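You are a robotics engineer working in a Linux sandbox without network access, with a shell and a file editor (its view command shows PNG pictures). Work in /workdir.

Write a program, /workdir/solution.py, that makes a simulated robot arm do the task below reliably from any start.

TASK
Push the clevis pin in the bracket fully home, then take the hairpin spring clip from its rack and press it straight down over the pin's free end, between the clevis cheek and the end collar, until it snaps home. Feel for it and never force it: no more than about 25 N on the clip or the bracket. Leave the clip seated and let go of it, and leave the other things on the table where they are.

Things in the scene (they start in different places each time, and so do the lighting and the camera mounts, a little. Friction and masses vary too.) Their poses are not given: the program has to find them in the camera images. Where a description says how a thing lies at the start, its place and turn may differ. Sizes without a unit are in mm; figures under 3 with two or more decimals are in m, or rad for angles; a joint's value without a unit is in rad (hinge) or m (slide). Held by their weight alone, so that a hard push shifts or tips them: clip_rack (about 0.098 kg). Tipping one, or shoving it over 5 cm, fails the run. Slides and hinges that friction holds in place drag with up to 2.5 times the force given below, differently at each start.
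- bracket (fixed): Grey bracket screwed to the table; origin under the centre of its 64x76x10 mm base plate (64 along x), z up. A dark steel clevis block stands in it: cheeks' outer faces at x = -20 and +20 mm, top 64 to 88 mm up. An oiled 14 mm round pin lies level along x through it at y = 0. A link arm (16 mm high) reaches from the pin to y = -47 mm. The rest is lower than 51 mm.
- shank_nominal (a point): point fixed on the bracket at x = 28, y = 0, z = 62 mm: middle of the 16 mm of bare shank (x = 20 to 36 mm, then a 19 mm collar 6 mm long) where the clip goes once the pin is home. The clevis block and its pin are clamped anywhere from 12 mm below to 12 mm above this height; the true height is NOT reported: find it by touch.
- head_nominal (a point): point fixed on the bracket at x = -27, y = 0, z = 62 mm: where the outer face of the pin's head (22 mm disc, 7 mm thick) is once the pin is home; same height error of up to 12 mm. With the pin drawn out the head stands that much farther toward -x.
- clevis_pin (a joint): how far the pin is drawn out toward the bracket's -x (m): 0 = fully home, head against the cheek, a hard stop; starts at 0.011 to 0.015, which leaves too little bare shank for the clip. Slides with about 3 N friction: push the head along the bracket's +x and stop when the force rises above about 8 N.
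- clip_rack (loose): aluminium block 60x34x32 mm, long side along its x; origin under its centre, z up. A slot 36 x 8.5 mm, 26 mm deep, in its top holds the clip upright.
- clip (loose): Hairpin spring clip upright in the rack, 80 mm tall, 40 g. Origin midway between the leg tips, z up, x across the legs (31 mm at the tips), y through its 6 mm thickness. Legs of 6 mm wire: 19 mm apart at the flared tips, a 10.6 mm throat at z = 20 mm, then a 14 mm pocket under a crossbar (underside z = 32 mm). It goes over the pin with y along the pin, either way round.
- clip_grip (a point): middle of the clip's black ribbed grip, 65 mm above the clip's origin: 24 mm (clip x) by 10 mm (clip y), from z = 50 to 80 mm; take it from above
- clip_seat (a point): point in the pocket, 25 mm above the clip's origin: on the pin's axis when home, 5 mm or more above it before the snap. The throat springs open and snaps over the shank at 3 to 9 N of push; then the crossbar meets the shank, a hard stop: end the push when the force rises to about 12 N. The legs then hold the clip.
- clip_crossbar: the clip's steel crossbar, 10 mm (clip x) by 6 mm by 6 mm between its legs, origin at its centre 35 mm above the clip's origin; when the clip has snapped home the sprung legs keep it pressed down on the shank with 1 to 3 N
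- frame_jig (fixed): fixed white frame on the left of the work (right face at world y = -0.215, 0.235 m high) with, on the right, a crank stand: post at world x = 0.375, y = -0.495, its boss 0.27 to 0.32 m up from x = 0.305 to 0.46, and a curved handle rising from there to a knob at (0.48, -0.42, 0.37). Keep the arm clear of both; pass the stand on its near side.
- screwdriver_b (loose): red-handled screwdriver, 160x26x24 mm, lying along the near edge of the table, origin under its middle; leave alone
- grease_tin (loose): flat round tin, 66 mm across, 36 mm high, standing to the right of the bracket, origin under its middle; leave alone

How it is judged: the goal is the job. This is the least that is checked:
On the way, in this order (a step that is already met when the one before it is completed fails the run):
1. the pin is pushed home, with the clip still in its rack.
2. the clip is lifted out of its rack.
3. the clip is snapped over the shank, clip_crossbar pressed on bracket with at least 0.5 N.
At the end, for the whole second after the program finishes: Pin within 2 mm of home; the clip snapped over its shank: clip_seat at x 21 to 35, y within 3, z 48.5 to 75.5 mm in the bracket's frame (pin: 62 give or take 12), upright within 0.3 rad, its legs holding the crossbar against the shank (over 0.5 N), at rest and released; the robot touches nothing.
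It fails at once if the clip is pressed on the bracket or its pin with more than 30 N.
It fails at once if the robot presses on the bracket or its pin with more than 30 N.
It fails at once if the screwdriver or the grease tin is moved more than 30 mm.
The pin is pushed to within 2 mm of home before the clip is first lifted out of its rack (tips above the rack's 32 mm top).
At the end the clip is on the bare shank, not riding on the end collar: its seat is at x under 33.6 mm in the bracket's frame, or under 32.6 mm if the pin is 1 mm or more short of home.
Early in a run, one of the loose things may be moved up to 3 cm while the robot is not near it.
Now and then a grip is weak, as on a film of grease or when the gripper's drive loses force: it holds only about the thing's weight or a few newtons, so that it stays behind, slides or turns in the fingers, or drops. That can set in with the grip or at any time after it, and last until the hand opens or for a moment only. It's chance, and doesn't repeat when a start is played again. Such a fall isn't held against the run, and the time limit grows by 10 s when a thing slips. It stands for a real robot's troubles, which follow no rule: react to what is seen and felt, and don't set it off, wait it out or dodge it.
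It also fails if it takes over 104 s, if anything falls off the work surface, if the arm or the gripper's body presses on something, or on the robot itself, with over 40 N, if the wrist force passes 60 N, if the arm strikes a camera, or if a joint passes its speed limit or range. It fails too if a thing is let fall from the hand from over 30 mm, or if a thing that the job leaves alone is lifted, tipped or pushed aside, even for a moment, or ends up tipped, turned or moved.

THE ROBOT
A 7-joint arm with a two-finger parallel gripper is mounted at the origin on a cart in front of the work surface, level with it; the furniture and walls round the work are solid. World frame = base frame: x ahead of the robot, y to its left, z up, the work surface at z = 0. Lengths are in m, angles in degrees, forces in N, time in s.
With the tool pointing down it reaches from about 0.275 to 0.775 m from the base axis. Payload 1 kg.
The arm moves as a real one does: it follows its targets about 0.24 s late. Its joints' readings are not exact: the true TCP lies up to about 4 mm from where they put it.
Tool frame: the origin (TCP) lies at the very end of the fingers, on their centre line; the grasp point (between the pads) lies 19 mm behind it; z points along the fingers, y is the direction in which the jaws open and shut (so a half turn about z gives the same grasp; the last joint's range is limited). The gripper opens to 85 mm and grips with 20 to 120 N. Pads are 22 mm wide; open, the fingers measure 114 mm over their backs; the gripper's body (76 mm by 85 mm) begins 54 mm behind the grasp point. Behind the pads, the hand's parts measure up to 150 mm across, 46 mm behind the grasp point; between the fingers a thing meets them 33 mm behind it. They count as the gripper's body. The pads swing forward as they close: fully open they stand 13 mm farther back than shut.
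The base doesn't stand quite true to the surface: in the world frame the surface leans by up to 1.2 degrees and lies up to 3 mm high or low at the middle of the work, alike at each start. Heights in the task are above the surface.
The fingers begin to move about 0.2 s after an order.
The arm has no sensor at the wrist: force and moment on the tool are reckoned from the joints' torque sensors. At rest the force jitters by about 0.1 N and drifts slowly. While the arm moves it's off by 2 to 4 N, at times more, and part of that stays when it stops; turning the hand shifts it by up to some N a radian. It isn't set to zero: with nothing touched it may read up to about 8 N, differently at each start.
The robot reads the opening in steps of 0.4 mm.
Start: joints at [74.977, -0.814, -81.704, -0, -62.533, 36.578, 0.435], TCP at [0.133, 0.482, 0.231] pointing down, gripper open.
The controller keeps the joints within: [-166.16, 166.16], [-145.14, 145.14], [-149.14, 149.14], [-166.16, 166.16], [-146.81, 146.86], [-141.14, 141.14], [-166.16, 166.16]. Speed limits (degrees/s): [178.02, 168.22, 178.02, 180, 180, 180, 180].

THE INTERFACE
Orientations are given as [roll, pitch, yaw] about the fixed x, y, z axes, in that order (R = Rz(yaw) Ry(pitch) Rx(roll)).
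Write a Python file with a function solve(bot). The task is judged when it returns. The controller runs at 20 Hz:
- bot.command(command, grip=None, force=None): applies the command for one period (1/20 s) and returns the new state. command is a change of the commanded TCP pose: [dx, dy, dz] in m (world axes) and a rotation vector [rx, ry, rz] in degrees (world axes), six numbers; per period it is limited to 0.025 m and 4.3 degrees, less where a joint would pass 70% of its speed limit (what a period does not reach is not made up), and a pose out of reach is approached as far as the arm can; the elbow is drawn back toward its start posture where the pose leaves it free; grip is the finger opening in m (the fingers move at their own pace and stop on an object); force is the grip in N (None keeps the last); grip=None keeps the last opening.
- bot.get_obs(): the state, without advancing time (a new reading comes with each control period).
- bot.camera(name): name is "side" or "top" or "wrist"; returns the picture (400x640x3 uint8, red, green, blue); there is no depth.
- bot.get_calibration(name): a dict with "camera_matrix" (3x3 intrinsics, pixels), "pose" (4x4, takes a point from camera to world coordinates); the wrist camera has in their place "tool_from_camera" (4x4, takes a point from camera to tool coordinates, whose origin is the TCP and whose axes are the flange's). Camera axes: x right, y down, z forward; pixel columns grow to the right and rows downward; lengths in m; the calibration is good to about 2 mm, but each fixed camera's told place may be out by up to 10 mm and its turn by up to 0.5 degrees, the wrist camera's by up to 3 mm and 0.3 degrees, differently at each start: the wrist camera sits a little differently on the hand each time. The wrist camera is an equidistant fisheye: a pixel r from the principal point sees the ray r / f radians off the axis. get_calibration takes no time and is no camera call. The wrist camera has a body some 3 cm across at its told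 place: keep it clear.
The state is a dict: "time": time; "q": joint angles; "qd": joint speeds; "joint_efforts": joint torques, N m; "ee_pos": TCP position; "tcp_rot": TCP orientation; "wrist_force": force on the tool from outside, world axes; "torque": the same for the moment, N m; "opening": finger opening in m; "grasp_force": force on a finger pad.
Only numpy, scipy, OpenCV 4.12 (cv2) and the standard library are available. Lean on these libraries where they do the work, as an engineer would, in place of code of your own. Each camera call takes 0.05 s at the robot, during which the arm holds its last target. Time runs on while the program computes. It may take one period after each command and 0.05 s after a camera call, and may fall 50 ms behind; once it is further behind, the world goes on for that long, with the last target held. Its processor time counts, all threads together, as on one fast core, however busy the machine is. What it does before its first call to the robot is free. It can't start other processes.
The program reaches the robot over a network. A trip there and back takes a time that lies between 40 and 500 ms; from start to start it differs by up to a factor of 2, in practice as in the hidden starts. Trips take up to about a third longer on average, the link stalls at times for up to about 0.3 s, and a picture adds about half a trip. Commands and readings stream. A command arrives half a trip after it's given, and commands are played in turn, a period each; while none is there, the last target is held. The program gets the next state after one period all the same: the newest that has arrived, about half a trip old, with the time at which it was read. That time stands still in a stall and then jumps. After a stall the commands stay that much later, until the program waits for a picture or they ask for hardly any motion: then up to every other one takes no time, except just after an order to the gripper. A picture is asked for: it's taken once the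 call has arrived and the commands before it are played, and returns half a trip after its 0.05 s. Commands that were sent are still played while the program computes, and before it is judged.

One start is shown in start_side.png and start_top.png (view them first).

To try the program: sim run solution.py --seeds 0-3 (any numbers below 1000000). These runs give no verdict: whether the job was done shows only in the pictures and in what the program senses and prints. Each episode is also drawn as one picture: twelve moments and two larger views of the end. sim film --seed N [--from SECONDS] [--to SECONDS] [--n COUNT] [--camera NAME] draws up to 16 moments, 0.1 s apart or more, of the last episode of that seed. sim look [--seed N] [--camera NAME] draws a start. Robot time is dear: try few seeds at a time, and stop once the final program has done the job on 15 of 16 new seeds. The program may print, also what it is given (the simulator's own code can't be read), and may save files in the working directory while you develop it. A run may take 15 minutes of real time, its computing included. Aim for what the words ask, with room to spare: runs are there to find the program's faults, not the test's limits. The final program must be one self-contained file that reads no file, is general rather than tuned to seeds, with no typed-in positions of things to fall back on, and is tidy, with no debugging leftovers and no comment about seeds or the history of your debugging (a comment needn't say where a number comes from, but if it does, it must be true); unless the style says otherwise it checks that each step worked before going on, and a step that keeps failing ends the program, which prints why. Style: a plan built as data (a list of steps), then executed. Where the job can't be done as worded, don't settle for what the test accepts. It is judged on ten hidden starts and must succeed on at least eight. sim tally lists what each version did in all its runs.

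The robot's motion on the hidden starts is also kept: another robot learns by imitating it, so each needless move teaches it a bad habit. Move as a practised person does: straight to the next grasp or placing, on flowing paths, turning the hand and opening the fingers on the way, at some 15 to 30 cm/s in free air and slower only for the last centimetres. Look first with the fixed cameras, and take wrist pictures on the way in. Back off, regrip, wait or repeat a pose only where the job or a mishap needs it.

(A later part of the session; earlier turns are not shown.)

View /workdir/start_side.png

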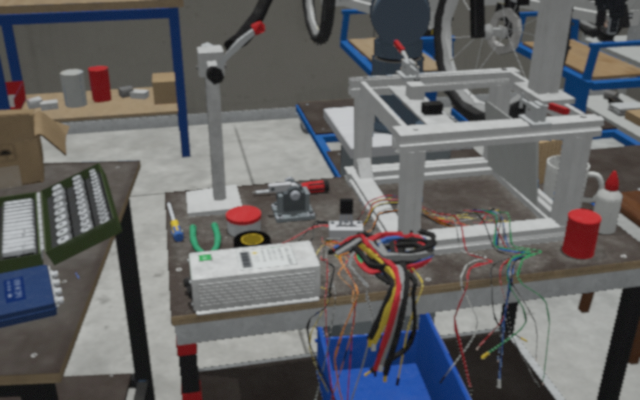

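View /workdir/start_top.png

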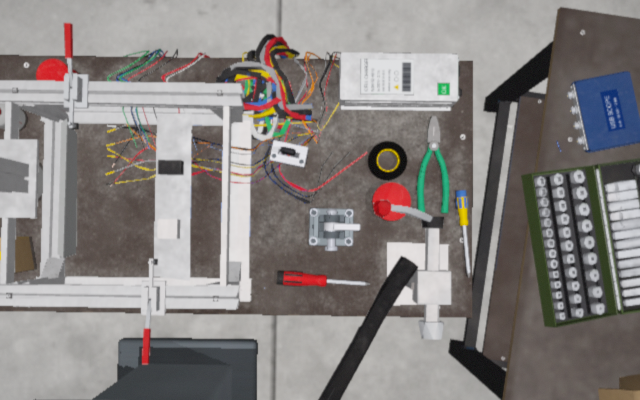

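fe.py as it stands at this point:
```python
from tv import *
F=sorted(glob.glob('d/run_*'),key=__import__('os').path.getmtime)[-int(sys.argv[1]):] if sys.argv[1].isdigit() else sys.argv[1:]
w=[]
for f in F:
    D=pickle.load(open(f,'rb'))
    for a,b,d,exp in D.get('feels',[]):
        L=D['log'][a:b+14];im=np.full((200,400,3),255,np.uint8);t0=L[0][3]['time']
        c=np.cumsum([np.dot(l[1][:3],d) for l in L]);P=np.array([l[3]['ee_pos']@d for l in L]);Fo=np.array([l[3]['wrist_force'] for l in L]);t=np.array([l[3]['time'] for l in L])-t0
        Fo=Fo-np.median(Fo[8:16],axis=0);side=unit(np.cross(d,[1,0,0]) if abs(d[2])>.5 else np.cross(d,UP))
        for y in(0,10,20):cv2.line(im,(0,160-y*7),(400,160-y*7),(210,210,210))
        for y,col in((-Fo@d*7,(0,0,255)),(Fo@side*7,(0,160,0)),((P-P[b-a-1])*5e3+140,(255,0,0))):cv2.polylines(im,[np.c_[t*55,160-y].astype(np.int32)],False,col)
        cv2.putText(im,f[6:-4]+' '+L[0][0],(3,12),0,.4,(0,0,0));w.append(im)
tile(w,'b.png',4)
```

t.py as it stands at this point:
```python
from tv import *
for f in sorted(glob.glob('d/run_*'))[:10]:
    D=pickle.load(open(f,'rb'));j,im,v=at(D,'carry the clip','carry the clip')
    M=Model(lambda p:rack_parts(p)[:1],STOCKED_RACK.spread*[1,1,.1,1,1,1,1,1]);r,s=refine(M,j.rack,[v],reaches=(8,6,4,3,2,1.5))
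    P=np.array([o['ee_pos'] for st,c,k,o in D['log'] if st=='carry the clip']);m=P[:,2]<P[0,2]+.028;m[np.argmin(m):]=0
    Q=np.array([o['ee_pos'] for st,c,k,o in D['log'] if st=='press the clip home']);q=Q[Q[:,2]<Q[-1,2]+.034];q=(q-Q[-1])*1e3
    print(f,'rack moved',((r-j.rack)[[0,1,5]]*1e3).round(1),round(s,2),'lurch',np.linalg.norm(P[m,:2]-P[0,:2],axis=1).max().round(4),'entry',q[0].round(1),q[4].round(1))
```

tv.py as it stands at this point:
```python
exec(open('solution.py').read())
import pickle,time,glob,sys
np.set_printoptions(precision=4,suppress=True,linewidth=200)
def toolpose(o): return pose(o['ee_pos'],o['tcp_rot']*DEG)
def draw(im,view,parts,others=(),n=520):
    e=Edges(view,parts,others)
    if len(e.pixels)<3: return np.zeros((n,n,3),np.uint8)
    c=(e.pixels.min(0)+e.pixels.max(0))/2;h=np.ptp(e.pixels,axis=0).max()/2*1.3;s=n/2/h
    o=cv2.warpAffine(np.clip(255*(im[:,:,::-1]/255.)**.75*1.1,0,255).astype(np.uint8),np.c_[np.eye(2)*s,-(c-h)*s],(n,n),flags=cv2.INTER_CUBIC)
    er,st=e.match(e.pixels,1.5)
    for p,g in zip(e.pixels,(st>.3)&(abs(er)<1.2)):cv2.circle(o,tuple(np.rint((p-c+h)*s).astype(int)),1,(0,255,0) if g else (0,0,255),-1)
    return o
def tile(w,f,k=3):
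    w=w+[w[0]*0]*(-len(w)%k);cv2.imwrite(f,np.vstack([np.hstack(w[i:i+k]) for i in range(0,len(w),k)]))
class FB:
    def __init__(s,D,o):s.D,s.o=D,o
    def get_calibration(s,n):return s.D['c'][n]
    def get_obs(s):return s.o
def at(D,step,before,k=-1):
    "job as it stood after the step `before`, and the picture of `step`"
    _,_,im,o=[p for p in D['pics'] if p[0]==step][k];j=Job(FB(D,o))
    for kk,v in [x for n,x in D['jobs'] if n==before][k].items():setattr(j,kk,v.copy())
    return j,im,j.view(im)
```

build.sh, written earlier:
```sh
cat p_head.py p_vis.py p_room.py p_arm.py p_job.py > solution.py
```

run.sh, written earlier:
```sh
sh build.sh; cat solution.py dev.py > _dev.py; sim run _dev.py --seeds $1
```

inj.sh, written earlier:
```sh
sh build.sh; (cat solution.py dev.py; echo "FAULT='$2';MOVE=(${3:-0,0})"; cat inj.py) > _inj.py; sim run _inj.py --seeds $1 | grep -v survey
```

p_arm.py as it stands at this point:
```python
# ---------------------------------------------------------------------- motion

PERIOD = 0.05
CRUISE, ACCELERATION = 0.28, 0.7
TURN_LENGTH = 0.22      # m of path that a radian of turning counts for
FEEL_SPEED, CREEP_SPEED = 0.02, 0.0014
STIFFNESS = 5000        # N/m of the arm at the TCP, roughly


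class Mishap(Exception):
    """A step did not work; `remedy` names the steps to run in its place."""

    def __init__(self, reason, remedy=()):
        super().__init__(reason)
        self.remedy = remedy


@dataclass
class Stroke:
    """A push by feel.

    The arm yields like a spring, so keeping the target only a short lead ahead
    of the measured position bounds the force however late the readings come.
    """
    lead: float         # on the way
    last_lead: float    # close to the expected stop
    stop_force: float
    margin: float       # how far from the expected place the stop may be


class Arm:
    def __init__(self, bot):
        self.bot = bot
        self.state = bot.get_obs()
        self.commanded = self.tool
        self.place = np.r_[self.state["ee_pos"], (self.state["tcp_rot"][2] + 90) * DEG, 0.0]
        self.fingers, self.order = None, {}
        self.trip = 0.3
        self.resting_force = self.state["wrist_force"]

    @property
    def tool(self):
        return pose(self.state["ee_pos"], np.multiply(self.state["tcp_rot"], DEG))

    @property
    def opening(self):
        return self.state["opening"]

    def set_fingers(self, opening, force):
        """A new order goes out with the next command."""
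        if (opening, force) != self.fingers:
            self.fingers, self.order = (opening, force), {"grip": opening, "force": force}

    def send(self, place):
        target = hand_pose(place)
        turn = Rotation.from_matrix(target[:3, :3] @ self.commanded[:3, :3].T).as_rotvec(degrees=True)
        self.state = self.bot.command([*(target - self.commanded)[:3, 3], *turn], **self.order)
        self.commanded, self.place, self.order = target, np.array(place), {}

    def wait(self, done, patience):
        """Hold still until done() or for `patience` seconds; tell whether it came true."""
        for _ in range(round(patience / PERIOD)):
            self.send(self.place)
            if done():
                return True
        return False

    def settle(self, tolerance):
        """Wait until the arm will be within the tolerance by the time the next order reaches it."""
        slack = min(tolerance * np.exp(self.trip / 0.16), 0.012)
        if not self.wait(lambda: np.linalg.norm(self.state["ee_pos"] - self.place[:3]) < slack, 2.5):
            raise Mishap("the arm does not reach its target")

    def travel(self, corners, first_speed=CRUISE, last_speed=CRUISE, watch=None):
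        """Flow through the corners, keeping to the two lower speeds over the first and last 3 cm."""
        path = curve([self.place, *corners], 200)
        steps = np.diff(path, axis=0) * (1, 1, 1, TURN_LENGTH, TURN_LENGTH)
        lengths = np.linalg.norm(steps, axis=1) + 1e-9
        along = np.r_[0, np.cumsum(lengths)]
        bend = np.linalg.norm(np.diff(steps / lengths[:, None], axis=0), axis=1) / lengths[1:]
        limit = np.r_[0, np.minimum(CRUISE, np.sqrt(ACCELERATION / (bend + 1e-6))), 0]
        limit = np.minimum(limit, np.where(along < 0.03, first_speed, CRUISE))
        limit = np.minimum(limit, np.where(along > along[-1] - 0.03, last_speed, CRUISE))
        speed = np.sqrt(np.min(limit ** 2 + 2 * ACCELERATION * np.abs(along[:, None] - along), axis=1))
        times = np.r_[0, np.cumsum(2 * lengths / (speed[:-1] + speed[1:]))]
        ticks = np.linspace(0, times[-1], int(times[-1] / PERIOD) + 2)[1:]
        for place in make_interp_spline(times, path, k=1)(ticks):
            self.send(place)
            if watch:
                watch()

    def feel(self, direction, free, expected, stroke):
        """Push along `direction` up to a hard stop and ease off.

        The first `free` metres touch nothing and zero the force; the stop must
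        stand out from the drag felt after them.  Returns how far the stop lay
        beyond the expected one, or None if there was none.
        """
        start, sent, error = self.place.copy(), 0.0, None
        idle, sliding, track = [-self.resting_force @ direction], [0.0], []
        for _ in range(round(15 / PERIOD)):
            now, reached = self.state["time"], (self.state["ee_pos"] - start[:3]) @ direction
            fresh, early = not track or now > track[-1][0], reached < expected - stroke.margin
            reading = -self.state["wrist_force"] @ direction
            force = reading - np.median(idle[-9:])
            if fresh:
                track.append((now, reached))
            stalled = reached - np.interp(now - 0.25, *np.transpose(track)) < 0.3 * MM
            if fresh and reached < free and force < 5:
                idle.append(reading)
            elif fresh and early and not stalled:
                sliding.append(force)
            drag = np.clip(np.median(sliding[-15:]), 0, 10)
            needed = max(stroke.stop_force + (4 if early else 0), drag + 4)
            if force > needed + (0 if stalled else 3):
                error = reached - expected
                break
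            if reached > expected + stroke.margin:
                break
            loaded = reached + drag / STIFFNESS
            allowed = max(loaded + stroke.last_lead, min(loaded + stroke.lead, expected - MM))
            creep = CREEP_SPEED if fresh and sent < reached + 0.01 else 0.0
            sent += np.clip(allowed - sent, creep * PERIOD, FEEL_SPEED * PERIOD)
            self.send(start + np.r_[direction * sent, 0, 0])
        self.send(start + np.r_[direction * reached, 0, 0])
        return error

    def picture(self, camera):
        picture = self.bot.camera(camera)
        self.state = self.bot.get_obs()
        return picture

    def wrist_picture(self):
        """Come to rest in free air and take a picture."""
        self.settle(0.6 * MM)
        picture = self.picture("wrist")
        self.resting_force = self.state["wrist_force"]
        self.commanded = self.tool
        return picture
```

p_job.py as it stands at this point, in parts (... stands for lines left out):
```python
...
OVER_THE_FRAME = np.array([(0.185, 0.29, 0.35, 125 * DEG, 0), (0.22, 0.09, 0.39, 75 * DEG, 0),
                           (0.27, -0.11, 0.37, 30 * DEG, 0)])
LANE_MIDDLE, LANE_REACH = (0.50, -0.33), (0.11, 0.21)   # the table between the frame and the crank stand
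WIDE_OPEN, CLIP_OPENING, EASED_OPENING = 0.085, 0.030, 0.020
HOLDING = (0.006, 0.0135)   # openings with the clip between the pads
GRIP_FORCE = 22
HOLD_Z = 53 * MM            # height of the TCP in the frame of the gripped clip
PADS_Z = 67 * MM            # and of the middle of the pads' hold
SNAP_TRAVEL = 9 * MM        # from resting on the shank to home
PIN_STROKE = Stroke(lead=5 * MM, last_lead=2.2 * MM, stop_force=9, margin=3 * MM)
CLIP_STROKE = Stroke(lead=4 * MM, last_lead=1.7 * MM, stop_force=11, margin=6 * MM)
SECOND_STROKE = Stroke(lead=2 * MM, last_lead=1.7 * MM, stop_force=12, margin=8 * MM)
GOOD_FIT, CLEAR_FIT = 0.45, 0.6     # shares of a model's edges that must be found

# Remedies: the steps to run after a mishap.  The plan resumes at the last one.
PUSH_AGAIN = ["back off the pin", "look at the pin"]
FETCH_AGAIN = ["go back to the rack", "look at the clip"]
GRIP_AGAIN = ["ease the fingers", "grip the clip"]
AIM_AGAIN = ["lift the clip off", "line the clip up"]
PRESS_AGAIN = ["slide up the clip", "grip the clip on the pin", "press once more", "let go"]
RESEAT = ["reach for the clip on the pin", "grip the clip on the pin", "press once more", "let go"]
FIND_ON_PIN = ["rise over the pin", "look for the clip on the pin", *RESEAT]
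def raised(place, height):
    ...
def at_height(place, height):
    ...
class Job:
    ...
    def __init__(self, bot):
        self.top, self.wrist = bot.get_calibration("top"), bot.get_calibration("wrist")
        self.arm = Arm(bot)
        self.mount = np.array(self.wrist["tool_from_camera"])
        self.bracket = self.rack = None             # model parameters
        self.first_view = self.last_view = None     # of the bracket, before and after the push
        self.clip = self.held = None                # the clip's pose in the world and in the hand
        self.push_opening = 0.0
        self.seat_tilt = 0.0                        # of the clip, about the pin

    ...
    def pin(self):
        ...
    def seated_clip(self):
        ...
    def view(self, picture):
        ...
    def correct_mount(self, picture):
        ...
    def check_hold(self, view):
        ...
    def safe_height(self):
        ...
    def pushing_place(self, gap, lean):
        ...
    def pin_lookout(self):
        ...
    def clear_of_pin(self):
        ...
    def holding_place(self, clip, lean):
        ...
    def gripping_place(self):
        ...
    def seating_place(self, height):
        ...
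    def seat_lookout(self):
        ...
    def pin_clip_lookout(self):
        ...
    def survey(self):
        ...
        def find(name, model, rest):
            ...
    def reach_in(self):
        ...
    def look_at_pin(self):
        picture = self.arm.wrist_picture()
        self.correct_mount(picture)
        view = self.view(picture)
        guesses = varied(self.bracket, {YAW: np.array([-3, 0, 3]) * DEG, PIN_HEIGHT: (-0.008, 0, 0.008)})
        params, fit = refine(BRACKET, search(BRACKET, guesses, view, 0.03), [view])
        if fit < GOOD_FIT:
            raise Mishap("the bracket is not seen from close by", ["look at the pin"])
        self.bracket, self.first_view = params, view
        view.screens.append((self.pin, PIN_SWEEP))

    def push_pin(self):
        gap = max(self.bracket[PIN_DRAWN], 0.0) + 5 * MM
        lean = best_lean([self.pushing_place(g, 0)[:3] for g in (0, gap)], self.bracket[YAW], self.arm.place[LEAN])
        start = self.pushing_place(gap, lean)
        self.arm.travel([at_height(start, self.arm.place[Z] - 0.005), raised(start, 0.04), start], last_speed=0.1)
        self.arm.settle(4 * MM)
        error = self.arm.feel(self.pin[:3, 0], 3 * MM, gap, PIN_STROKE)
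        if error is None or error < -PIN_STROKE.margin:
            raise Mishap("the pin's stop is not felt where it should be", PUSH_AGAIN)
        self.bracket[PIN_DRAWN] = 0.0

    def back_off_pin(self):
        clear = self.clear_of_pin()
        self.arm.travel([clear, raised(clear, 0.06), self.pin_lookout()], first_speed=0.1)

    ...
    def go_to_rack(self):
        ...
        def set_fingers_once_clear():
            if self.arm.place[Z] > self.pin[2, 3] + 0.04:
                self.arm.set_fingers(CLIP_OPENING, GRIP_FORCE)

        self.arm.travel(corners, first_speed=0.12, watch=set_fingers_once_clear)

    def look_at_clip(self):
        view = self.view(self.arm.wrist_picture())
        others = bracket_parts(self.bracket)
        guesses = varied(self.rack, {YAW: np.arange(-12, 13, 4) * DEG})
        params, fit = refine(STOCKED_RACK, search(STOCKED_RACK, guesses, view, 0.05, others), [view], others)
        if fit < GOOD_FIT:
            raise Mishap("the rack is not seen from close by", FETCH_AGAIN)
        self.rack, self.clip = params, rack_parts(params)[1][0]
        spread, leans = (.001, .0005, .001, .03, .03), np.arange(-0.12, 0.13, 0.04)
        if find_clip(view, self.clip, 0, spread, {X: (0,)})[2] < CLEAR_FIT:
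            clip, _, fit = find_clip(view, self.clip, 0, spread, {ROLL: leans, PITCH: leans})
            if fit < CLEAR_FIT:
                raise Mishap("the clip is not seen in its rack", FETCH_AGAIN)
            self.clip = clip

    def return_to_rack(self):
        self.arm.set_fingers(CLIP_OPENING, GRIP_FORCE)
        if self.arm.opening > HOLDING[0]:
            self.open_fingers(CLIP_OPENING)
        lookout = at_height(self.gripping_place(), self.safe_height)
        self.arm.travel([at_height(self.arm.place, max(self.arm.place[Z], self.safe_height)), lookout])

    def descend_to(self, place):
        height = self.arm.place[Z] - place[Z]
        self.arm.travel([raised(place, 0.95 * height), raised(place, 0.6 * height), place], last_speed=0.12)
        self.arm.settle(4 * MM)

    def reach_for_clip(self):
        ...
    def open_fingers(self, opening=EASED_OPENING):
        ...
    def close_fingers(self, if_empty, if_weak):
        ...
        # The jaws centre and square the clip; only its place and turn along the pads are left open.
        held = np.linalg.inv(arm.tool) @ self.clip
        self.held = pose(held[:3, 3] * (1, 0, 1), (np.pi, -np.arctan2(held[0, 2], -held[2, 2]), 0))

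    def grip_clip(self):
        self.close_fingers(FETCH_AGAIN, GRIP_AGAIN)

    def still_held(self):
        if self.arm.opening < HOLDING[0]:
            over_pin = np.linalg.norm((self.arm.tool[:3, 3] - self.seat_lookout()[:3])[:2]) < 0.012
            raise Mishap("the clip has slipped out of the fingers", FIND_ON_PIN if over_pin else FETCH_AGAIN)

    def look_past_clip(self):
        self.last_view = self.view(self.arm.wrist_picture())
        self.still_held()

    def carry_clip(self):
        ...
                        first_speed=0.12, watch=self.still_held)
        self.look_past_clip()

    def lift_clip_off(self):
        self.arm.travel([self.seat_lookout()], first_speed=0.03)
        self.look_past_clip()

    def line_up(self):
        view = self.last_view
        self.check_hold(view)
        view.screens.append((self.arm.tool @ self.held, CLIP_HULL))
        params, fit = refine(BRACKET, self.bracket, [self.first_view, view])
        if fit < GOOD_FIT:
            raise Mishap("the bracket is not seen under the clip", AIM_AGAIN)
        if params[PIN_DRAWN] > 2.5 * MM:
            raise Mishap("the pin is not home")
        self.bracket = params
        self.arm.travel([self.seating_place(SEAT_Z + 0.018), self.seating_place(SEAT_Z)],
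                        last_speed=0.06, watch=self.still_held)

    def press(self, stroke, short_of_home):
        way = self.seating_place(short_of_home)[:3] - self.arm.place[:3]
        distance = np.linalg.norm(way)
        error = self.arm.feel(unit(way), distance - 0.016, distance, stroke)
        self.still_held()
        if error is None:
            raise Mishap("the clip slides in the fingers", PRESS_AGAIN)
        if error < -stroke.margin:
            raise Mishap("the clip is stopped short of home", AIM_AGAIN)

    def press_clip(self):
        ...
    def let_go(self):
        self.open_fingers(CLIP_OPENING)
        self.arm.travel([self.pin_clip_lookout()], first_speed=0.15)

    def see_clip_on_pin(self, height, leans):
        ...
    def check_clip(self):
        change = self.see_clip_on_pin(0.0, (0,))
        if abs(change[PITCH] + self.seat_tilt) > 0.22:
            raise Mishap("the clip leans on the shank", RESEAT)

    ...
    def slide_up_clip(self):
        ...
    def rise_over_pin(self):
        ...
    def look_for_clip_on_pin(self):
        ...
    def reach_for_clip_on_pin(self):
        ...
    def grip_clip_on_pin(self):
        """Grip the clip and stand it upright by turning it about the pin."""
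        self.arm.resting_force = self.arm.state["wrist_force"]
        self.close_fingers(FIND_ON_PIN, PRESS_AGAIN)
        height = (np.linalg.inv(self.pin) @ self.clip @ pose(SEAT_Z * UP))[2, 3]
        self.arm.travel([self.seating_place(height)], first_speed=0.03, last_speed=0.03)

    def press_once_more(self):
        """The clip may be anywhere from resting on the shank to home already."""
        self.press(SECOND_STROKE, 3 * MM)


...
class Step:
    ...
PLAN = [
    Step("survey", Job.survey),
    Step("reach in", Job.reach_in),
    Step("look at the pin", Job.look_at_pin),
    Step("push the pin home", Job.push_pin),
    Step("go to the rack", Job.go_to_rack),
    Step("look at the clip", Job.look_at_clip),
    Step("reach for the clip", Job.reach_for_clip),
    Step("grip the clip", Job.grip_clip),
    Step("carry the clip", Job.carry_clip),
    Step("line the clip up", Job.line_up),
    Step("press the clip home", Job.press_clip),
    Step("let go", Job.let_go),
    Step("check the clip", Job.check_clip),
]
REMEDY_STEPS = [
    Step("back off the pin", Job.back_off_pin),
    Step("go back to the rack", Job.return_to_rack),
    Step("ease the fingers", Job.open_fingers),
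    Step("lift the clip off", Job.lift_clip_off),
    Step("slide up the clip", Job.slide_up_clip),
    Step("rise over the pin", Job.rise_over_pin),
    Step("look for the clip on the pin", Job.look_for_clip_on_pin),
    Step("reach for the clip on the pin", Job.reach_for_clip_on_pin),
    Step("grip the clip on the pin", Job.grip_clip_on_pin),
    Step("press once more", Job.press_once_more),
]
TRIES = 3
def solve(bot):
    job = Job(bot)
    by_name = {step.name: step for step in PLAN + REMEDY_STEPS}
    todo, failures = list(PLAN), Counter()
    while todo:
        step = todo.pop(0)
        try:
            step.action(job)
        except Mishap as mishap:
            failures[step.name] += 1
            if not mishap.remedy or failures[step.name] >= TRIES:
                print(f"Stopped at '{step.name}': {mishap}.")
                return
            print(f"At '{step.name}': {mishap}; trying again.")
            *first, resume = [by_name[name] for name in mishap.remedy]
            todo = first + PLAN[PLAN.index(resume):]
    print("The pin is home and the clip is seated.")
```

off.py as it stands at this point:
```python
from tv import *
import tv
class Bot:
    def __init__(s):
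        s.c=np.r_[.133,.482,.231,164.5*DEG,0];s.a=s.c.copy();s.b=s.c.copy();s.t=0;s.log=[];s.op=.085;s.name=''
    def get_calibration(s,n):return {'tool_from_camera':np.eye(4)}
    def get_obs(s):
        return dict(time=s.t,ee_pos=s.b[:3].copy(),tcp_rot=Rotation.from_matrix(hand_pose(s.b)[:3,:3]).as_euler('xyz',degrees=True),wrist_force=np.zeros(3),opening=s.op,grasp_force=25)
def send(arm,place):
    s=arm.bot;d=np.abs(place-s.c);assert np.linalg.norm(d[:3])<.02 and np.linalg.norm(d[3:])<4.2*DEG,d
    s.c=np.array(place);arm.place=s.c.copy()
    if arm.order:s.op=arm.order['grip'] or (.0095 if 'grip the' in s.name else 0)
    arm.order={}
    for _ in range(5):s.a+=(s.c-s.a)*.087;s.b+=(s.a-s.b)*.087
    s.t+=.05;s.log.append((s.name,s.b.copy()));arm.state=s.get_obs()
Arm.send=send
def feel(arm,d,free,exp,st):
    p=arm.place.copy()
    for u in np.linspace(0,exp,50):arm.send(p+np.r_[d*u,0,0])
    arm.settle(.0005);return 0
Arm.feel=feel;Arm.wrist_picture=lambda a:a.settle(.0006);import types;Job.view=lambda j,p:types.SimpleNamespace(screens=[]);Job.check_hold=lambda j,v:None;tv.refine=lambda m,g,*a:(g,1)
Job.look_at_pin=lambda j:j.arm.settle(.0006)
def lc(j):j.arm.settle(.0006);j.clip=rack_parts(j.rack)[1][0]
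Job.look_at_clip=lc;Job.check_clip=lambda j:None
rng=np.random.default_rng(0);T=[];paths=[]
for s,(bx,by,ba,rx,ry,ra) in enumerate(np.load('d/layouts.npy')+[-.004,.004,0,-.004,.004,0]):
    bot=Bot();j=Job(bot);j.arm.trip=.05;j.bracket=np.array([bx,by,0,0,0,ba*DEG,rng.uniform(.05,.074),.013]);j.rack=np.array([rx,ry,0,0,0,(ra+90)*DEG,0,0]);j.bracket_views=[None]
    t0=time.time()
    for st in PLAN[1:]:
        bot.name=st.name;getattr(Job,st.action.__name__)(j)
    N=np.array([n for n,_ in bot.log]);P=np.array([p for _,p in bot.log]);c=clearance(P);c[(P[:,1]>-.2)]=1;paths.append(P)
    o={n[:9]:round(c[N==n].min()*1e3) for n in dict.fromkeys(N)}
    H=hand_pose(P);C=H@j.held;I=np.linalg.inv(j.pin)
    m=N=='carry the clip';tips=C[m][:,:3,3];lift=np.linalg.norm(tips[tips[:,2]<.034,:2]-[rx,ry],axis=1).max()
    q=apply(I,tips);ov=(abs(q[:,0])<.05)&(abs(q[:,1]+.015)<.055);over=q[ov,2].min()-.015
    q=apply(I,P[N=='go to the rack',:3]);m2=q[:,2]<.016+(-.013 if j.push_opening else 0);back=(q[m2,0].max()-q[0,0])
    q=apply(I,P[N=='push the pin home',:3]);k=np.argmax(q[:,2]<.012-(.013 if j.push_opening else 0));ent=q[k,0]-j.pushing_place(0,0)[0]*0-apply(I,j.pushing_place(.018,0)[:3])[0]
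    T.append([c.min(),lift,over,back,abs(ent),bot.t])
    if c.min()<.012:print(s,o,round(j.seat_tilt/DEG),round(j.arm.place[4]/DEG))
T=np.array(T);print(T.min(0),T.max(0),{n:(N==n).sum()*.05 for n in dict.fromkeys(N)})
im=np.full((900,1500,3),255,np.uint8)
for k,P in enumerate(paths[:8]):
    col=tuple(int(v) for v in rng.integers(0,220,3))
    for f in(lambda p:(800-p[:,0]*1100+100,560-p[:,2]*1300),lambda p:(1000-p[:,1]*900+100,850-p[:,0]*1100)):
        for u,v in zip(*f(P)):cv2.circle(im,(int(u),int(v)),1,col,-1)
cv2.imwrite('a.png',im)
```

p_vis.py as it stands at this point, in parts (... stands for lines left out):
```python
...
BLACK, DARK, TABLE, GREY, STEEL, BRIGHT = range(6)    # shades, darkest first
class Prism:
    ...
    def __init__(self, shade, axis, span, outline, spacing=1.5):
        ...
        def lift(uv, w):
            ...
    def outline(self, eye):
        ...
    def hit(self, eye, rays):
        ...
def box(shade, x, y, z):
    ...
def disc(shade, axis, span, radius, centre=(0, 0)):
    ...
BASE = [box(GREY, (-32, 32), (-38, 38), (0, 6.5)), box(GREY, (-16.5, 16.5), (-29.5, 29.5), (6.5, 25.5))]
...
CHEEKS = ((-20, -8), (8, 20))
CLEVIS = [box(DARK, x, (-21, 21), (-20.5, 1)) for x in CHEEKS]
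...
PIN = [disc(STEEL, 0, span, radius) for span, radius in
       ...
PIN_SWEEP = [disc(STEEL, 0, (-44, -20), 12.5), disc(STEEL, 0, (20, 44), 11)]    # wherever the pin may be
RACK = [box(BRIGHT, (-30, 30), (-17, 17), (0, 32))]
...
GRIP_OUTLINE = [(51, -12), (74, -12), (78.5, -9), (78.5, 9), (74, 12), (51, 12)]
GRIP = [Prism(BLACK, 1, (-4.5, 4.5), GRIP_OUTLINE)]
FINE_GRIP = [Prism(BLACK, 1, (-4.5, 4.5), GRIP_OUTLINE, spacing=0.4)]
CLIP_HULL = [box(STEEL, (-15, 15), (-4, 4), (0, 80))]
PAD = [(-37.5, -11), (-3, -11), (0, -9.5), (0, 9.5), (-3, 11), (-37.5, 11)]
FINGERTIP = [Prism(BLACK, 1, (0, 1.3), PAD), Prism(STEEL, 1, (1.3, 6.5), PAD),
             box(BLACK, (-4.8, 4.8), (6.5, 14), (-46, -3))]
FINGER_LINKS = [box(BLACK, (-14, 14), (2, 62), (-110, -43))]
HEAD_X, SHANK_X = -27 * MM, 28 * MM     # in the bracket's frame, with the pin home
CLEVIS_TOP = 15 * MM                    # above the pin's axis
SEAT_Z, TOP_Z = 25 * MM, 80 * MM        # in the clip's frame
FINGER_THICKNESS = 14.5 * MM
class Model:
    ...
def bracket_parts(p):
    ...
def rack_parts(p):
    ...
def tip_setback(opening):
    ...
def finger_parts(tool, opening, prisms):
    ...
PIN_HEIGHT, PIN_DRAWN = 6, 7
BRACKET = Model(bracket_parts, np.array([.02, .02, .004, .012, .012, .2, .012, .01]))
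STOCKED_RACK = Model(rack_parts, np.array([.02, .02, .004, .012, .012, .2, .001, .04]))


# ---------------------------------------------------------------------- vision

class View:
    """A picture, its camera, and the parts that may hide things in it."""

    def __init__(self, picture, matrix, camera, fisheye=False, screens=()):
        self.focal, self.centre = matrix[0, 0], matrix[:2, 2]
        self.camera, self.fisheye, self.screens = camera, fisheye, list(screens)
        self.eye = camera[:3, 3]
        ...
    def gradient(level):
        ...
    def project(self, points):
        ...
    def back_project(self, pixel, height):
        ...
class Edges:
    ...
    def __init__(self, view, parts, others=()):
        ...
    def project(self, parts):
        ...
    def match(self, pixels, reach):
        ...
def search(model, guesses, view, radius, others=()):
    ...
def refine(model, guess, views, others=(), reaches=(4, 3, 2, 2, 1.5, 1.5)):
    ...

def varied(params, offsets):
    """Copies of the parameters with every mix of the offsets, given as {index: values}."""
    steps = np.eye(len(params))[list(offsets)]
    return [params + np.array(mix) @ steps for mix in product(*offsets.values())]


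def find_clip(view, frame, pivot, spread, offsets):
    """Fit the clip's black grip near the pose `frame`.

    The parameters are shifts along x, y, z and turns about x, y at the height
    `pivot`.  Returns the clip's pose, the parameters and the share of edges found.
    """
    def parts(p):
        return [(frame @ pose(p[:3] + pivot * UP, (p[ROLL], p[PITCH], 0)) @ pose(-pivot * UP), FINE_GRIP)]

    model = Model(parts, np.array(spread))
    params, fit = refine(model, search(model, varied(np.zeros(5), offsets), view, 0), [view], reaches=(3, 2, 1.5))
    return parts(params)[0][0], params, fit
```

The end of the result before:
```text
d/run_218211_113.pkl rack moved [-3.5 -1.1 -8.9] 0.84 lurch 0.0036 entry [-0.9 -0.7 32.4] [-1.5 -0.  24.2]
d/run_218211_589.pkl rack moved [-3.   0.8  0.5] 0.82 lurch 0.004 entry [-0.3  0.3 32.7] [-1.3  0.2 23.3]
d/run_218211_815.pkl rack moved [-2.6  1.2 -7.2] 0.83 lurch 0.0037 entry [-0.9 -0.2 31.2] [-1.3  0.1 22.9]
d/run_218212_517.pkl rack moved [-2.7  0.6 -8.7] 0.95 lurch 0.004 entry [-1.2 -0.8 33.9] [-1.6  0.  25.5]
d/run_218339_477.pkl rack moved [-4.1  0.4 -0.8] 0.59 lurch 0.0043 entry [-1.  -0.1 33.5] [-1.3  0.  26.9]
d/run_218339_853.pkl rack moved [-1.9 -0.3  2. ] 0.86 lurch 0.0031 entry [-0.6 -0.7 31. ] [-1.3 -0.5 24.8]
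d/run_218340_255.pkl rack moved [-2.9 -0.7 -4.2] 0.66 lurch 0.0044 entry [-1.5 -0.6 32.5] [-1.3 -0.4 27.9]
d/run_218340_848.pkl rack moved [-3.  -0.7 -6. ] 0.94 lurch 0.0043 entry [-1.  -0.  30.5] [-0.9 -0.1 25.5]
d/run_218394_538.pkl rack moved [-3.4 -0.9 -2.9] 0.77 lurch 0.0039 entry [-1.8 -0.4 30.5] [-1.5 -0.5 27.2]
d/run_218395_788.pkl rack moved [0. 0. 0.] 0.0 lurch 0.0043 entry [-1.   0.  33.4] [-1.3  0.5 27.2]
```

```bash
cd /workdir; python3 - <<'E'
s=open('p_arm.py').read()
s=s.replace('''    def travel(self, corners, first_speed=CRUISE, last_speed=CRUISE, watch=None):
        """Flow through the corners, keeping to the two lower speeds over the first and last 3 cm."""''','''    def travel(self, corners, first_speed=CRUISE, last_speed=CRUISE, watch=None):
        """Flow through the corners, easing away from `first_speed` and down to `last_speed`."""''')
s=s.replace('''        limit = np.minimum(limit, np.where(along < 0.03, first_speed, CRUISE))
        limit = np.minimum(limit, np.where(along > along[-1] - 0.03, last_speed, CRUISE))
''','''        limit = np.minimum(limit, np.minimum(first_speed + EASING * along, last_speed + EASING * (along[-1] - along)))
''')
s=s.replace("TURN_LENGTH = 0.22 ","EASING = 3.5            # m/s gained per m from a careful start or end\nTURN_LENGTH = 0.22 ")
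s=s.replace('''            self.send(place)
            if watch:
                watch()
''','''            self.send(place)
''').replace(", watch=None):","):")
s=s.replace('''np.array(place), {}
''','''np.array(place), {}
        if self.watch:
            self.watch()
''')
s=s.replace("        self.trip = 0.3\n","        self.watch = None       # called after every period\n        self.trip = 0.3         # s, there and back over the network\n")
open('p_arm.py','w').write(s)

s=open('p_job.py').read()
s=s.replace('''                self.arm.set_fingers(CLIP_OPENING, GRIP_FORCE)

        self.arm.travel(corners, first_speed=0.12, watch=set_fingers_once_clear)
''','''                self.arm.set_fingers(CLIP_OPENING, GRIP_FORCE)

        self.arm.watch = set_fingers_once_clear
        self.arm.travel(corners, first_speed=0.05)
''')
a=s.index('    def still_held');b=s.index('    def line_up')
s=s[:a]+'''    def watch_hold(self, remedy):
        """Break off the step as soon as the fingers close on nothing."""
        def check():
            if self.arm.opening < HOLDING[0]:
                raise Mishap("the clip has slipped out of the fingers", remedy)

        self.arm.watch = check
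        check()

    def carry_clip(self):
        self.watch_hold(FETCH_AGAIN)
        lookout = self.seat_lookout()
        top = at_height(self.arm.place, max(self.arm.place[Z] + 0.095, lookout[Z] + 0.01))
        self.arm.travel(detour([raised(self.arm.place, 0.05), top], [lookout]), first_speed=0.008)
        self.last_view = self.view(self.arm.wrist_picture())

    def lift_clip_off(self):
        self.watch_hold(FIND_ON_PIN)
        self.arm.travel([self.seat_lookout()], first_speed=0.008)
        self.last_view = self.view(self.arm.wrist_picture())

'''+s[b:]
s=s.replace("        view = self.last_view\n","        self.watch_hold(FIND_ON_PIN)\n        view = self.last_view\n")
s=s.replace(''',
                        last_speed=0.06, watch=self.still_held)''',", last_speed=0.025)")
s=s.replace("        way = self.seating_place(short","        self.watch_hold(FIND_ON_PIN)\n        way = self.seating_place(short").replace("stroke)\n        self.still_held()\n","stroke)\n")
s=s.replace("start], last_speed=0.1)","start], last_speed=0.06)").replace("place], last_speed=0.12)","place], last_speed=0.06)").replace("first_speed=0.1)","first_speed=0.05)").replace("first_speed=0.15)","first_speed=0.06)").replace("first_speed=0.03, last_speed=0.03)","first_speed=0.01, last_speed=0.01)")
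s=s.replace('''        if fit < GOOD_FIT:
            raise Mishap("the clip is not seen on the shank")''','''        if fit < CLEAR_FIT:
            raise Mishap("the clip is not seen on the shank")''')
s=s.replace('''                raise Mishap("the clip is not seen in its rack", FETCH_AGAIN)''','''                aside = np.linalg.norm((self.gripping_place() - self.arm.place)[:2]) > 0.008
                raise Mishap("the clip is not seen in its rack", FETCH_AGAIN if aside else ())''')
s=s.replace("        step = todo.pop(0)\n","        step = todo.pop(0)\n        job.arm.watch = None\n")
open('p_job.py','w').write(s)
E
sed -i "s/bot.name=st.name;/bot.name=st.name;j.arm.watch=None;/; s/arm.state=s.get_obs()$/arm.state=s.get_obs();arm.watch and arm.watch()/" off.py; sh build.sh; python3 off.py | tail -3;  sh inj.sh 11 "stay slide" | grep -v "drawn"; sh inj.sh 13 "slide moved" 0.02,0.02; python3 fe.py 2; sed -i 's/\[:10\]/[-2:]/' t.py; python3 t.py
```

View /workdir/b.png

```text
63 {'reach in': 34, 'look at t': 9, 'push the ': 31, 'go to the': 18, 'reach for': 7, 'grip the ': 7, 'carry the': 7, 'line the ': 10, 'press the': 9, 'let go': 9} -1 4
74 {'reach in': 28, 'look at t': 29, 'push the ': 25, 'go to the': 25, 'reach for': 12, 'grip the ': 11, 'carry the': 11, 'line the ': 17, 'press the': 15, 'let go': 15} 1 3
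[ 0.0073  0.      0.0118  0.      0.     17.9   ] [ 0.03    0.      0.0122  0.      0.0004 19.05  ] {np.str_('reach in'): np.float64(5.15), np.str_('look at the pin'): np.float64(0.45), np.str_('push the pin home'): np.float64(3.8000000000000003), np.str_('go to the rack'): np.float64(1.55), np.str_('look at the clip'): np.float64(0.4), np.str_('reach for the clip'): np.float64(0.8), np.str_('grip the clip'): np.float64(0.05), np.str_('carry the clip'): np.float64(2.5500000000000003), np.str_('line the clip up'): np.float64(0.55), np.str_('press the clip home'): np.float64(2.7), np.str_('let go'): np.float64(0.7000000000000001)}
seed 11: ran (50.83 s, 0.97 s of it while the program computed)
  peaks (forces smoothed over 0.04 s; joint_speed as a share of its limit): {'wrist_N': 18.21, 'joint_speed': 0.28}
  printed:
    d/run_218827_956.pkl
      fit look at the pin [-3.3  1.  -0.1] 0.8
      fit look at the pin [ 446.3 -343.4   -0.8   13.8   -6.3  -14.1   49.2   11.4] 0.78
      feel 0.6 t 8.6 14.3 lean 3 trip 0.42
      fit look at the clip [ 581.6 -340.     0.8   -1.7   -3.6 1390.7   -0.4   -0. ] 0.91
      fit look at the clip [ 0.3  0.1 -0.6  1.5 -8.2] 0.91
    INJECT stay 18.5
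    At 'carry the clip': the clip has slipped out of the fingers; trying again.
      fit look at the clip [ 581.6 -339.4    0.9   -1.6  -15.  1386.1   -0.8    3. ] 0.71
      fit look at the clip [ 0.  -0.1 -0.  -2.2 -4.4] 0.52
      fit look at the clip [ -0.   -0.2  -0.6 -65.3   6.7] 0.95
      fit line the clip up [ 0.6 -0.   1.7  0.   2.5] 0.93
      fit line the clip up [ 445.4 -343.7    1.1   20.7   -8.6  -19.1   50.6    0.1] 0.86
    INJECT slide 32.2
      feel None t 30.0 38.1 lean 12 trip 0.42
    At 'press the clip home': the clip slides in the fingers; trying again.
      feel 6.4 t 40.3 46.7 lean 12 trip 0.42
      fit check the clip [ -0.1   1.8   0.8   1.1 190.5] 0.95
    The pin is home and the clip is seated.
1 run
seed 13: ran (18.93 s, 0.75 s of it while the program computed)
  peaks (forces smoothed over 0.04 s; joint_speed as a share of its limit): {'wrist_N': 11.56, 'joint_speed': 0.28}
  printed:
    d/run_218917_123.pkl
      fit look at the pin [-1.7  1.7 -0.3] 0.8
      fit look at the pin [ 510.1 -292.5    3.5   15.1   -2.1 -163.5   56.9   13.6] 0.89
      feel 0.7 t 8.2 13.1 lean 1 trip 0.26
      fit look at the clip [ 624.9 -215.5    0.5   -0.3   -0.4 1609.7    0.     0. ] 0.42
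    At 'look at the clip': the rack is not seen from close by; trying again.
      fit look at the clip [ 624.7 -215.5    0.5    0.1   -0.2 1611.9    0.     0. ] 0.44
    At 'look at the clip': the rack is not seen from close by; trying again.
      fit look at the clip [ 625.  -217.6   -0.7    1.3    0.1 1625.6    0.     0. ] 0.36
    Stopped at 'look at the clip': the rack is not seen from close by.
seed 13 drawn, picture: /workdir/pics/film_24_13.png
1 run
d/run_218827_956.pkl rack moved [ 1.2 -1.1  8.2] 0.42 lurch 0.0023 entry [-0.6 -0.4 33.2] [-0.3 -0.5 32.1]
Traceback (most recent call last):
  File "/workdir/t.py", line 3, in <module>
    D=pickle.load(open(f,'rb'));j,im,v=at(D,'carry the clip','carry the clip')
                                       ~~^^^^^^^^^^^^^^^^^^^^^^^^^^^^^^^^^^^^^
  File "/workdir/tv.py", line 21, in at
    _,_,im,o=[p for p in D['pics'] if p[0]==step][k];j=Job(FB(D,o))
             ~~~~~~~~~~~~~~~~~~~~~~~~~~~~~~~~~~~~^^^
IndexError: list index out of range
```

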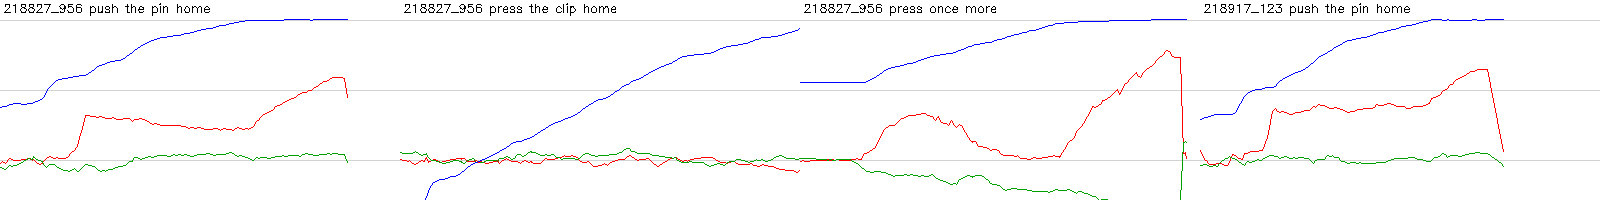

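```bash
cd /workdir; cat > t.py <<'E'
from tv import *
D=pickle.load(open('d/run_218917_123.pkl','rb'));j,im,v=at(D,'look at the clip','go to the rack',0);print(j.rack,j.arm.tool[:3,3])
o=bracket_parts(j.bracket);g=j.rack.copy();g[:2]-=.02
r,s=refine(STOCKED_RACK,search(STOCKED_RACK,varied(g,{YAW:np.arange(-12,13,4)*DEG}),v,.012,o),[v],o);print(r,s)
for dy in np.arange(-.04,.09,.02):
    g=j.rack.copy();g[1]+=dy;print(dy,len(Edges(v,rack_parts(g),o).pixels))
cv2.imwrite('a.png',np.hstack([cv2.resize(im[:,:,::-1],None,fx=1.5,fy=1.5),draw(im,v,rack_parts(r),o,n=600)]))
E
python3 t.py
```

View /workdir/a.png

```text
[ 0.6573 -0.2672  0.      0.      0.      1.6073  0.      0.    ] [ 0.657  -0.2667  0.121 ]
[ 0.6266 -0.2892  0.0008 -0.0008  0.0026  1.6716  0.0003  0.0016] 0.6811023622047244
-0.04 279
-0.02 272
0.0 272
0.019999999999999997 272
0.04 267
0.060000000000000005 268
0.07999999999999999 271
```

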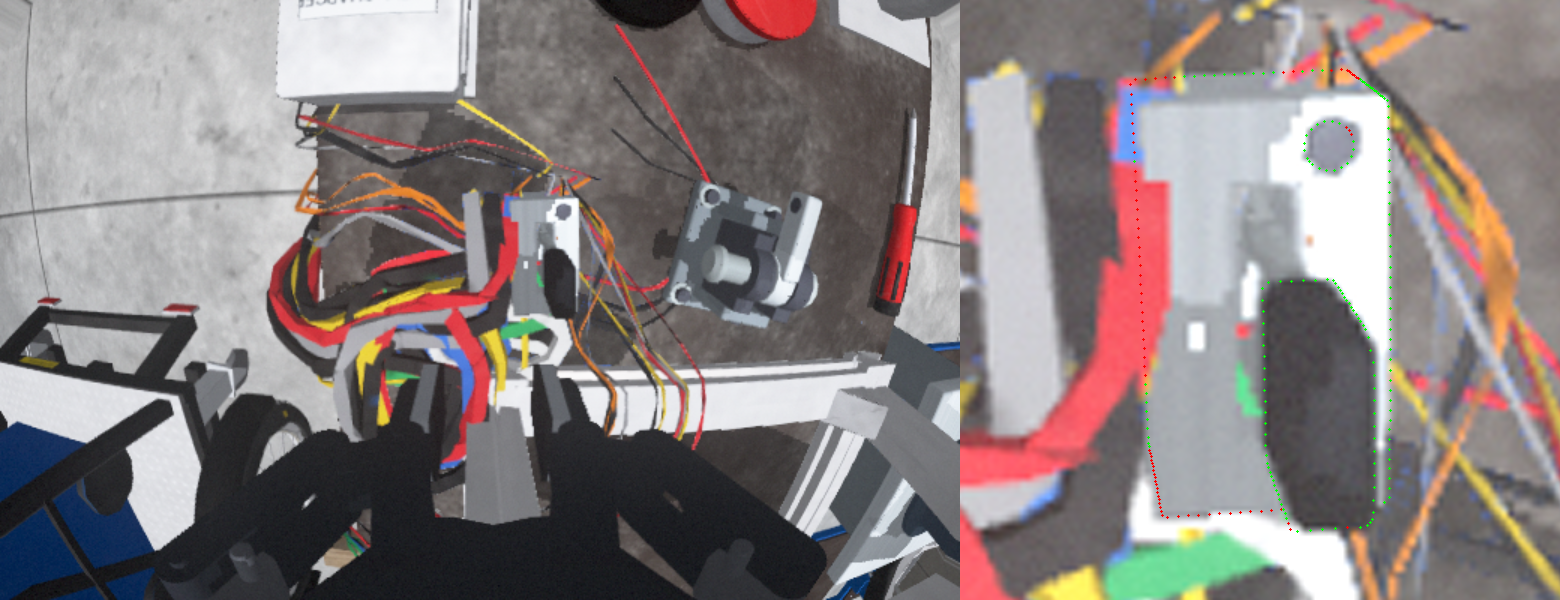

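```bash
cd /workdir; python3 - <<'E'
s=open('p_vis.py').read()
s=s.replace('''def find_clip(''','''def locate(model, guess, offsets, view, others=()):
    """Find a model close to the guess or, if that is doubtful, up to some 4 cm from it."""
    found = []
    for grid in ((0,), np.linspace(-0.03, 0.03, 4)):
        guesses = varied(guess, {**offsets, X: grid, Y: grid})
        found.append(refine(model, search(model, guesses, view, 0.016, others), [view], others))
        if found[-1][1] > CLEAR_FIT:
            break
    return max(found, key=lambda result: result[1])


def find_clip(''')
s=s.replace('''class View:''','''GOOD_FIT, CLEAR_FIT = 0.45, 0.62    # shares of a model's edges that are found in a picture


class View:''')
open('p_vis.py','w').write(s)
s=open('p_job.py').read()
s=s.replace("GOOD_FIT, CLEAR_FIT = 0.45, 0.6     # shares of a model's edges that must be found\n","")
s=s.replace('''        guesses = varied(self.bracket, {YAW: np.array([-3, 0, 3]) * DEG, PIN_HEIGHT: (-0.008, 0, 0.008)})
        params, fit = refine(BRACKET, search(BRACKET, guesses, view, 0.03), [view])
''','''        offsets = {YAW: np.array([-3, 0, 3]) * DEG, PIN_HEIGHT: (-0.008, 0, 0.008)}
        params, fit = locate(BRACKET, self.bracket, offsets, view)
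''')
s=s.replace("        self.bracket, self.first_view = params, view\n","        self.rack[:3] += (params - self.bracket)[:3]    # the top camera's error is common to both\n        self.bracket, self.first_view = params, view\n")
s=s.replace('''        others = bracket_parts(self.bracket)
        guesses = varied(self.rack, {YAW: np.arange(-12, 13, 4) * DEG})
        params, fit = refine(STOCKED_RACK, search(STOCKED_RACK, guesses, view, 0.05, others), [view], others)
''','''        offsets = {YAW: np.arange(-15, 16, 5) * DEG}
        params, fit = locate(STOCKED_RACK, self.rack, offsets, view, bracket_parts(self.bracket))
''')
s=s.replace("SNAP_TRAVEL = 9 ","SNAP_TRAVEL = 12").replace("12* MM        #","12 * MM       #").replace("margin=8 * MM","margin=9 * MM").replace("SECOND_STROKE, 3 * MM","SECOND_STROKE, 0.4 * SNAP_TRAVEL")
s=s.replace("if abs(change[PITCH] + self.seat_tilt) > 0.22:","if abs(change[PITCH] + self.seat_tilt) > max(0.15, abs(self.seat_tilt) + 0.08):")
open('p_job.py','w').write(s)
E
sh build.sh; cat > t.py <<'E'
from tv import *
rng=np.random.default_rng(1)
for f in sorted(glob.glob('d/run_*')):
    D=pickle.load(open(f,'rb'));j,im,v=at(D,'look at the clip','look at the clip',0);o=bracket_parts(j.bracket);r=j.rack
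    if '218917' in f:r=np.array([0.6266,-0.2892,0.0008,0,0,1.6716,0,0])
    out=[]
    for k in range(4):
        a=rng.uniform(0,7);g=r.copy();g[:2]+=.034*np.array([np.cos(a),np.sin(a)]);g[2:5]=0;g[5]+=rng.uniform(-.2,.2)
        t=time.time();p,s=locate(STOCKED_RACK,g,{YAW:np.arange(-15,16,5)*DEG},v,o);out.append((round(np.linalg.norm((p-r)[:3])*1e3,1),round(s,2)))
    t=time.time()-t
    j,im,v=at(D,'look at the pin','look at the pin',0);r=j.bracket
    for k in range(4):
        a=rng.uniform(0,7);g=r.copy();g[:2]+=.006*(k+1)*np.array([np.cos(a),np.sin(a)]);g[2:5]=0;g[5]+=rng.uniform(-.06,.06);g[6:]=.062,.013
        p,s=locate(BRACKET,g,{YAW:np.array([-3,0,3])*DEG,6:(-.008,0,.008)},v);out.append((round(np.linalg.norm(bracket_parts(p)[2][0][:3,3]-bracket_parts(r)[2][0][:3,3])*1e3,1),round(s,2)))
    print(f[6:-4],round(t,1),*[f'{a}/{b}' for a,b in out])
E
python3 t.py
```

```text
218211_113 1.3 0.0/0.87 0.0/0.87 0.1/0.87 0.0/0.87 0.0/0.77 0.0/0.77 0.0/0.77 0.0/0.76
218211_589 1.3 0.0/0.93 0.0/0.93 0.0/0.93 0.0/0.93 0.1/0.81 0.1/0.81 0.1/0.82 0.0/0.82
218211_815 1.4 0.2/0.8 0.1/0.79 0.2/0.8 0.2/0.8 0.0/0.75 0.1/0.74 0.1/0.75 0.1/0.74
218212_517 1.4 0.0/0.97 0.0/0.97 0.0/0.97 0.0/0.97 1.4/0.7 1.2/0.7 0.3/0.7 0.9/0.7
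218339_477 1.3 0.1/0.85 0.0/0.85 0.1/0.85 0.0/0.85 0.1/0.76 0.1/0.77 0.0/0.77 0.0/0.77
218339_853 1.2 0.0/0.94 0.0/0.94 0.0/0.94 0.0/0.94 0.2/0.76 0.1/0.73 0.2/0.75 0.1/0.75
218340_255 1.2 0.0/0.82 0.1/0.82 0.0/0.82 0.1/0.82 0.0/0.82 0.0/0.82 0.0/0.82 0.0/0.82
218340_848 1.2 0.0/0.98 0.0/0.98 0.0/0.97 0.0/0.97 0.0/0.78 0.0/0.78 0.1/0.78 0.2/0.78
218394_538 1.4 0.4/0.75 0.5/0.76 0.5/0.76 0.0/0.77 0.1/0.75 0.1/0.74 0.1/0.75 0.1/0.76
218395_788 1.0 0.1/0.97 0.1/0.97 0.1/0.97 0.1/0.97 0.0/0.81 0.0/0.8 0.0/0.81 0.1/0.81
218600_596 1.0 0.0/0.92 0.0/0.92 0.1/0.92 0.0/0.92 0.1/0.79 0.0/0.78 0.0/0.78 0.0/0.78
218665_245 1.2 1.4/0.84 1.3/0.84 1.4/0.84 1.4/0.84 0.0/0.8 0.0/0.8 0.1/0.8 0.1/0.79
218827_956 1.1 0.1/0.91 0.1/0.91 0.1/0.91 0.1/0.91 0.0/0.78 0.1/0.78 0.1/0.78 0.0/0.78
218917_123 1.2 1.5/0.62 0.5/0.65 0.6/0.65 0.4/0.66 0.0/0.89 0.0/0.89 0.0/0.89 0.9/0.87
```

```bash
cd /workdir; cat > t.py <<'E'
from tv import *
bad=[]
for f in sorted(glob.glob('d/run_*')):
    D=pickle.load(open(f,'rb'));j,im,v=at(D,'look at the clip','look at the clip',0);o=bracket_parts(j.bracket);r=j.rack
    if '218917' in f:r=np.array([0.6266,-0.2892,0.0008,0,0,1.6716,0,0])
    for d in(.014,.018,.022,.027):
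      for a in np.arange(4)*np.pi/2:
        g=r.copy();g[:2]+=d*np.array([np.cos(a+r[5]),np.sin(a+r[5])]);g[2:5]=0
        p,s=refine(STOCKED_RACK,search(STOCKED_RACK,varied(g,{YAW:np.arange(-15,16,5)*DEG}),v,.016,o),[v],o);e=np.linalg.norm((p-r)[:3])
        if e>.002:bad.append((round(s,2),round(e*1e3,1),d,f[6:-4]))
print(sorted(bad)[-14:])
E
python3 t.py; for s in 28 42 74; do sh run.sh $s | grep -v "drawn\|1 run"; done
```

```text
[(0.61, np.float64(2.5), 0.014, '218917_123'), (0.62, np.float64(8.2), 0.022, '218339_477'), (0.65, np.float64(5.9), 0.027, '218340_848'), (0.66, np.float64(5.9), 0.022, '218600_596'), (0.67, np.float64(5.9), 0.027, '218600_596'), (0.67, np.float64(6.3), 0.022, '218665_245'), (0.69, np.float64(3.3), 0.022, '218827_956'), (0.69, np.float64(4.6), 0.022, '218339_853'), (0.71, np.float64(2.7), 0.022, '218211_815'), (0.71, np.float64(3.3), 0.022, '218394_538'), (0.71, np.float64(3.5), 0.022, '218395_788'), (0.72, np.float64(3.8), 0.022, '218211_113'), (0.72, np.float64(3.8), 0.022, '218339_477'), (0.78, np.float64(4.0), 0.022, '218340_255')]
seed 28: ran (31.57 s, 0.74 s of it while the program computed)
  peaks (forces smoothed over 0.04 s; joint_speed as a share of its limit): {'wrist_N': 15.51, 'joint_speed': 0.27}
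  printed:
    d/run_219155_178.pkl
      fit survey [ 524.8 -316.5    0.3    4.3   -6.2  -47.7   57.5   14.7] 0.84
      fit survey [ 647.1 -297.3   -0.3   -2.7   -7.4 1409.3   -0.6  -35. ] 0.8
      fit look at the pin [ 0.6 -1.1 -0.1] 0.83
      fit look at the pin [ 528.  -325.5    0.9   13.2   -4.6  -62.8   59.8   14.6] 0.82
      feel -0.0 t 8.0 12.2 lean 12 trip 0.29
      fit look at the clip [ 647.3 -306.3    1.6    1.    -3.8 1483.3   -0.4   -4.6] 0.75
      fit look at the clip [ 0.3 -0.  -0.1 -0.5 -7.2] 0.9
      fit line the clip up [ 0.4 -0.   2.7 -0.  -7.1] 0.78
      fit line the clip up [ 527.3 -325.4    2.2   20.6  -10.2  -59.7   62.1   -0.1] 0.86
      feel 2.2 t 20.9 27.6 lean 9 trip 0.29
      fit check the clip [-0.2  1.9  0.2  3.1 52.7] 0.92
    The pin is home and the clip is seated.
seed 42: ran (31.39 s, 0.89 s of it while the program computed)
  peaks (forces smoothed over 0.04 s; joint_speed as a share of its limit): {'wrist_N': 17.18, 'joint_speed': 0.28}
  printed:
    d/run_219208_894.pkl
      fit survey [ 431.9 -357.8    1.2    4.4   -8.3 -244.7   64.9   13.8] 0.88
      fit survey [ 636.1 -302.8   -0.2   -0.1   -1.8 1479.1    0.1   -6. ] 0.7
      fit look at the pin [-1.5 -1.  -0.2] 0.81
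      fit look at the pin [ 432.5 -349.7   -1.7   11.4   -0.  -238.6   55.    13.6] 0.78
      feel -0.4 t 8.5 11.7 lean 0 trip 0.23
      fit look at the clip [ 634.1 -294.1    1.3   -2.9   -0.3 1484.2    0.3    1.6] 0.76
      fit look at the clip [ 0.  -0.1  0.4 -1.  -0. ] 0.95
      fit line the clip up [ 0.2  0.   3.   0.  -6.4] 0.73
      fit line the clip up [ 431.2 -350.6    1.8   24.8   -6.2 -241.4   56.2    0.3] 0.78
      feel 3.5 t 20.5 27.3 lean 9 trip 0.23
      fit check the clip [-0.1  1.4  0.1 -1.  63. ] 0.99
    The pin is home and the clip is seated.
seed 74: ran (31.45 s, 0.8 s of it while the program computed)
  peaks (forces smoothed over 0.04 s; joint_speed as a share of its limit): {'wrist_N': 13.61, 'joint_speed': 0.28}
  printed:
    d/run_219262_485.pkl
      fit survey [ 608.2 -302.8    0.5    5.2   -0.9  -16.1   60.5   12.7] 0.69
      fit survey [ 495.6 -310.7    0.6   -5.     4.1 1786.3   -0.   -18.8] 1.0
      fit look at the pin [0.7 0.3 0.6] 0.73
      fit look at the pin [ 614.6 -284.4    0.8   15.1   -3.8  -30.3   62.3   13.6] 0.7
      feel -0.6 t 8.8 13.6 lean 0 trip 0.31
      fit look at the clip [ 501.3 -294.3    1.6   -4.7   -0.1 1807.2    0.1   -1.3] 0.99
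      fit look at the clip [ 0.1 -0.2  0.2 -3.2 -2.3] 0.96
      fit line the clip up [ 0.1 -0.   0.1 -0.  -5. ] 0.81
      fit line the clip up [ 614.2 -284.6    2.6   25.    -8.1  -31.    63.1    0.4] 0.67
      feel -0.9 t 22.3 27.6 lean 4 trip 0.31
      fit check the clip [-0.1  1.2  0.3  2.6 11. ] 0.79
    The pin is home and the clip is seated.
```

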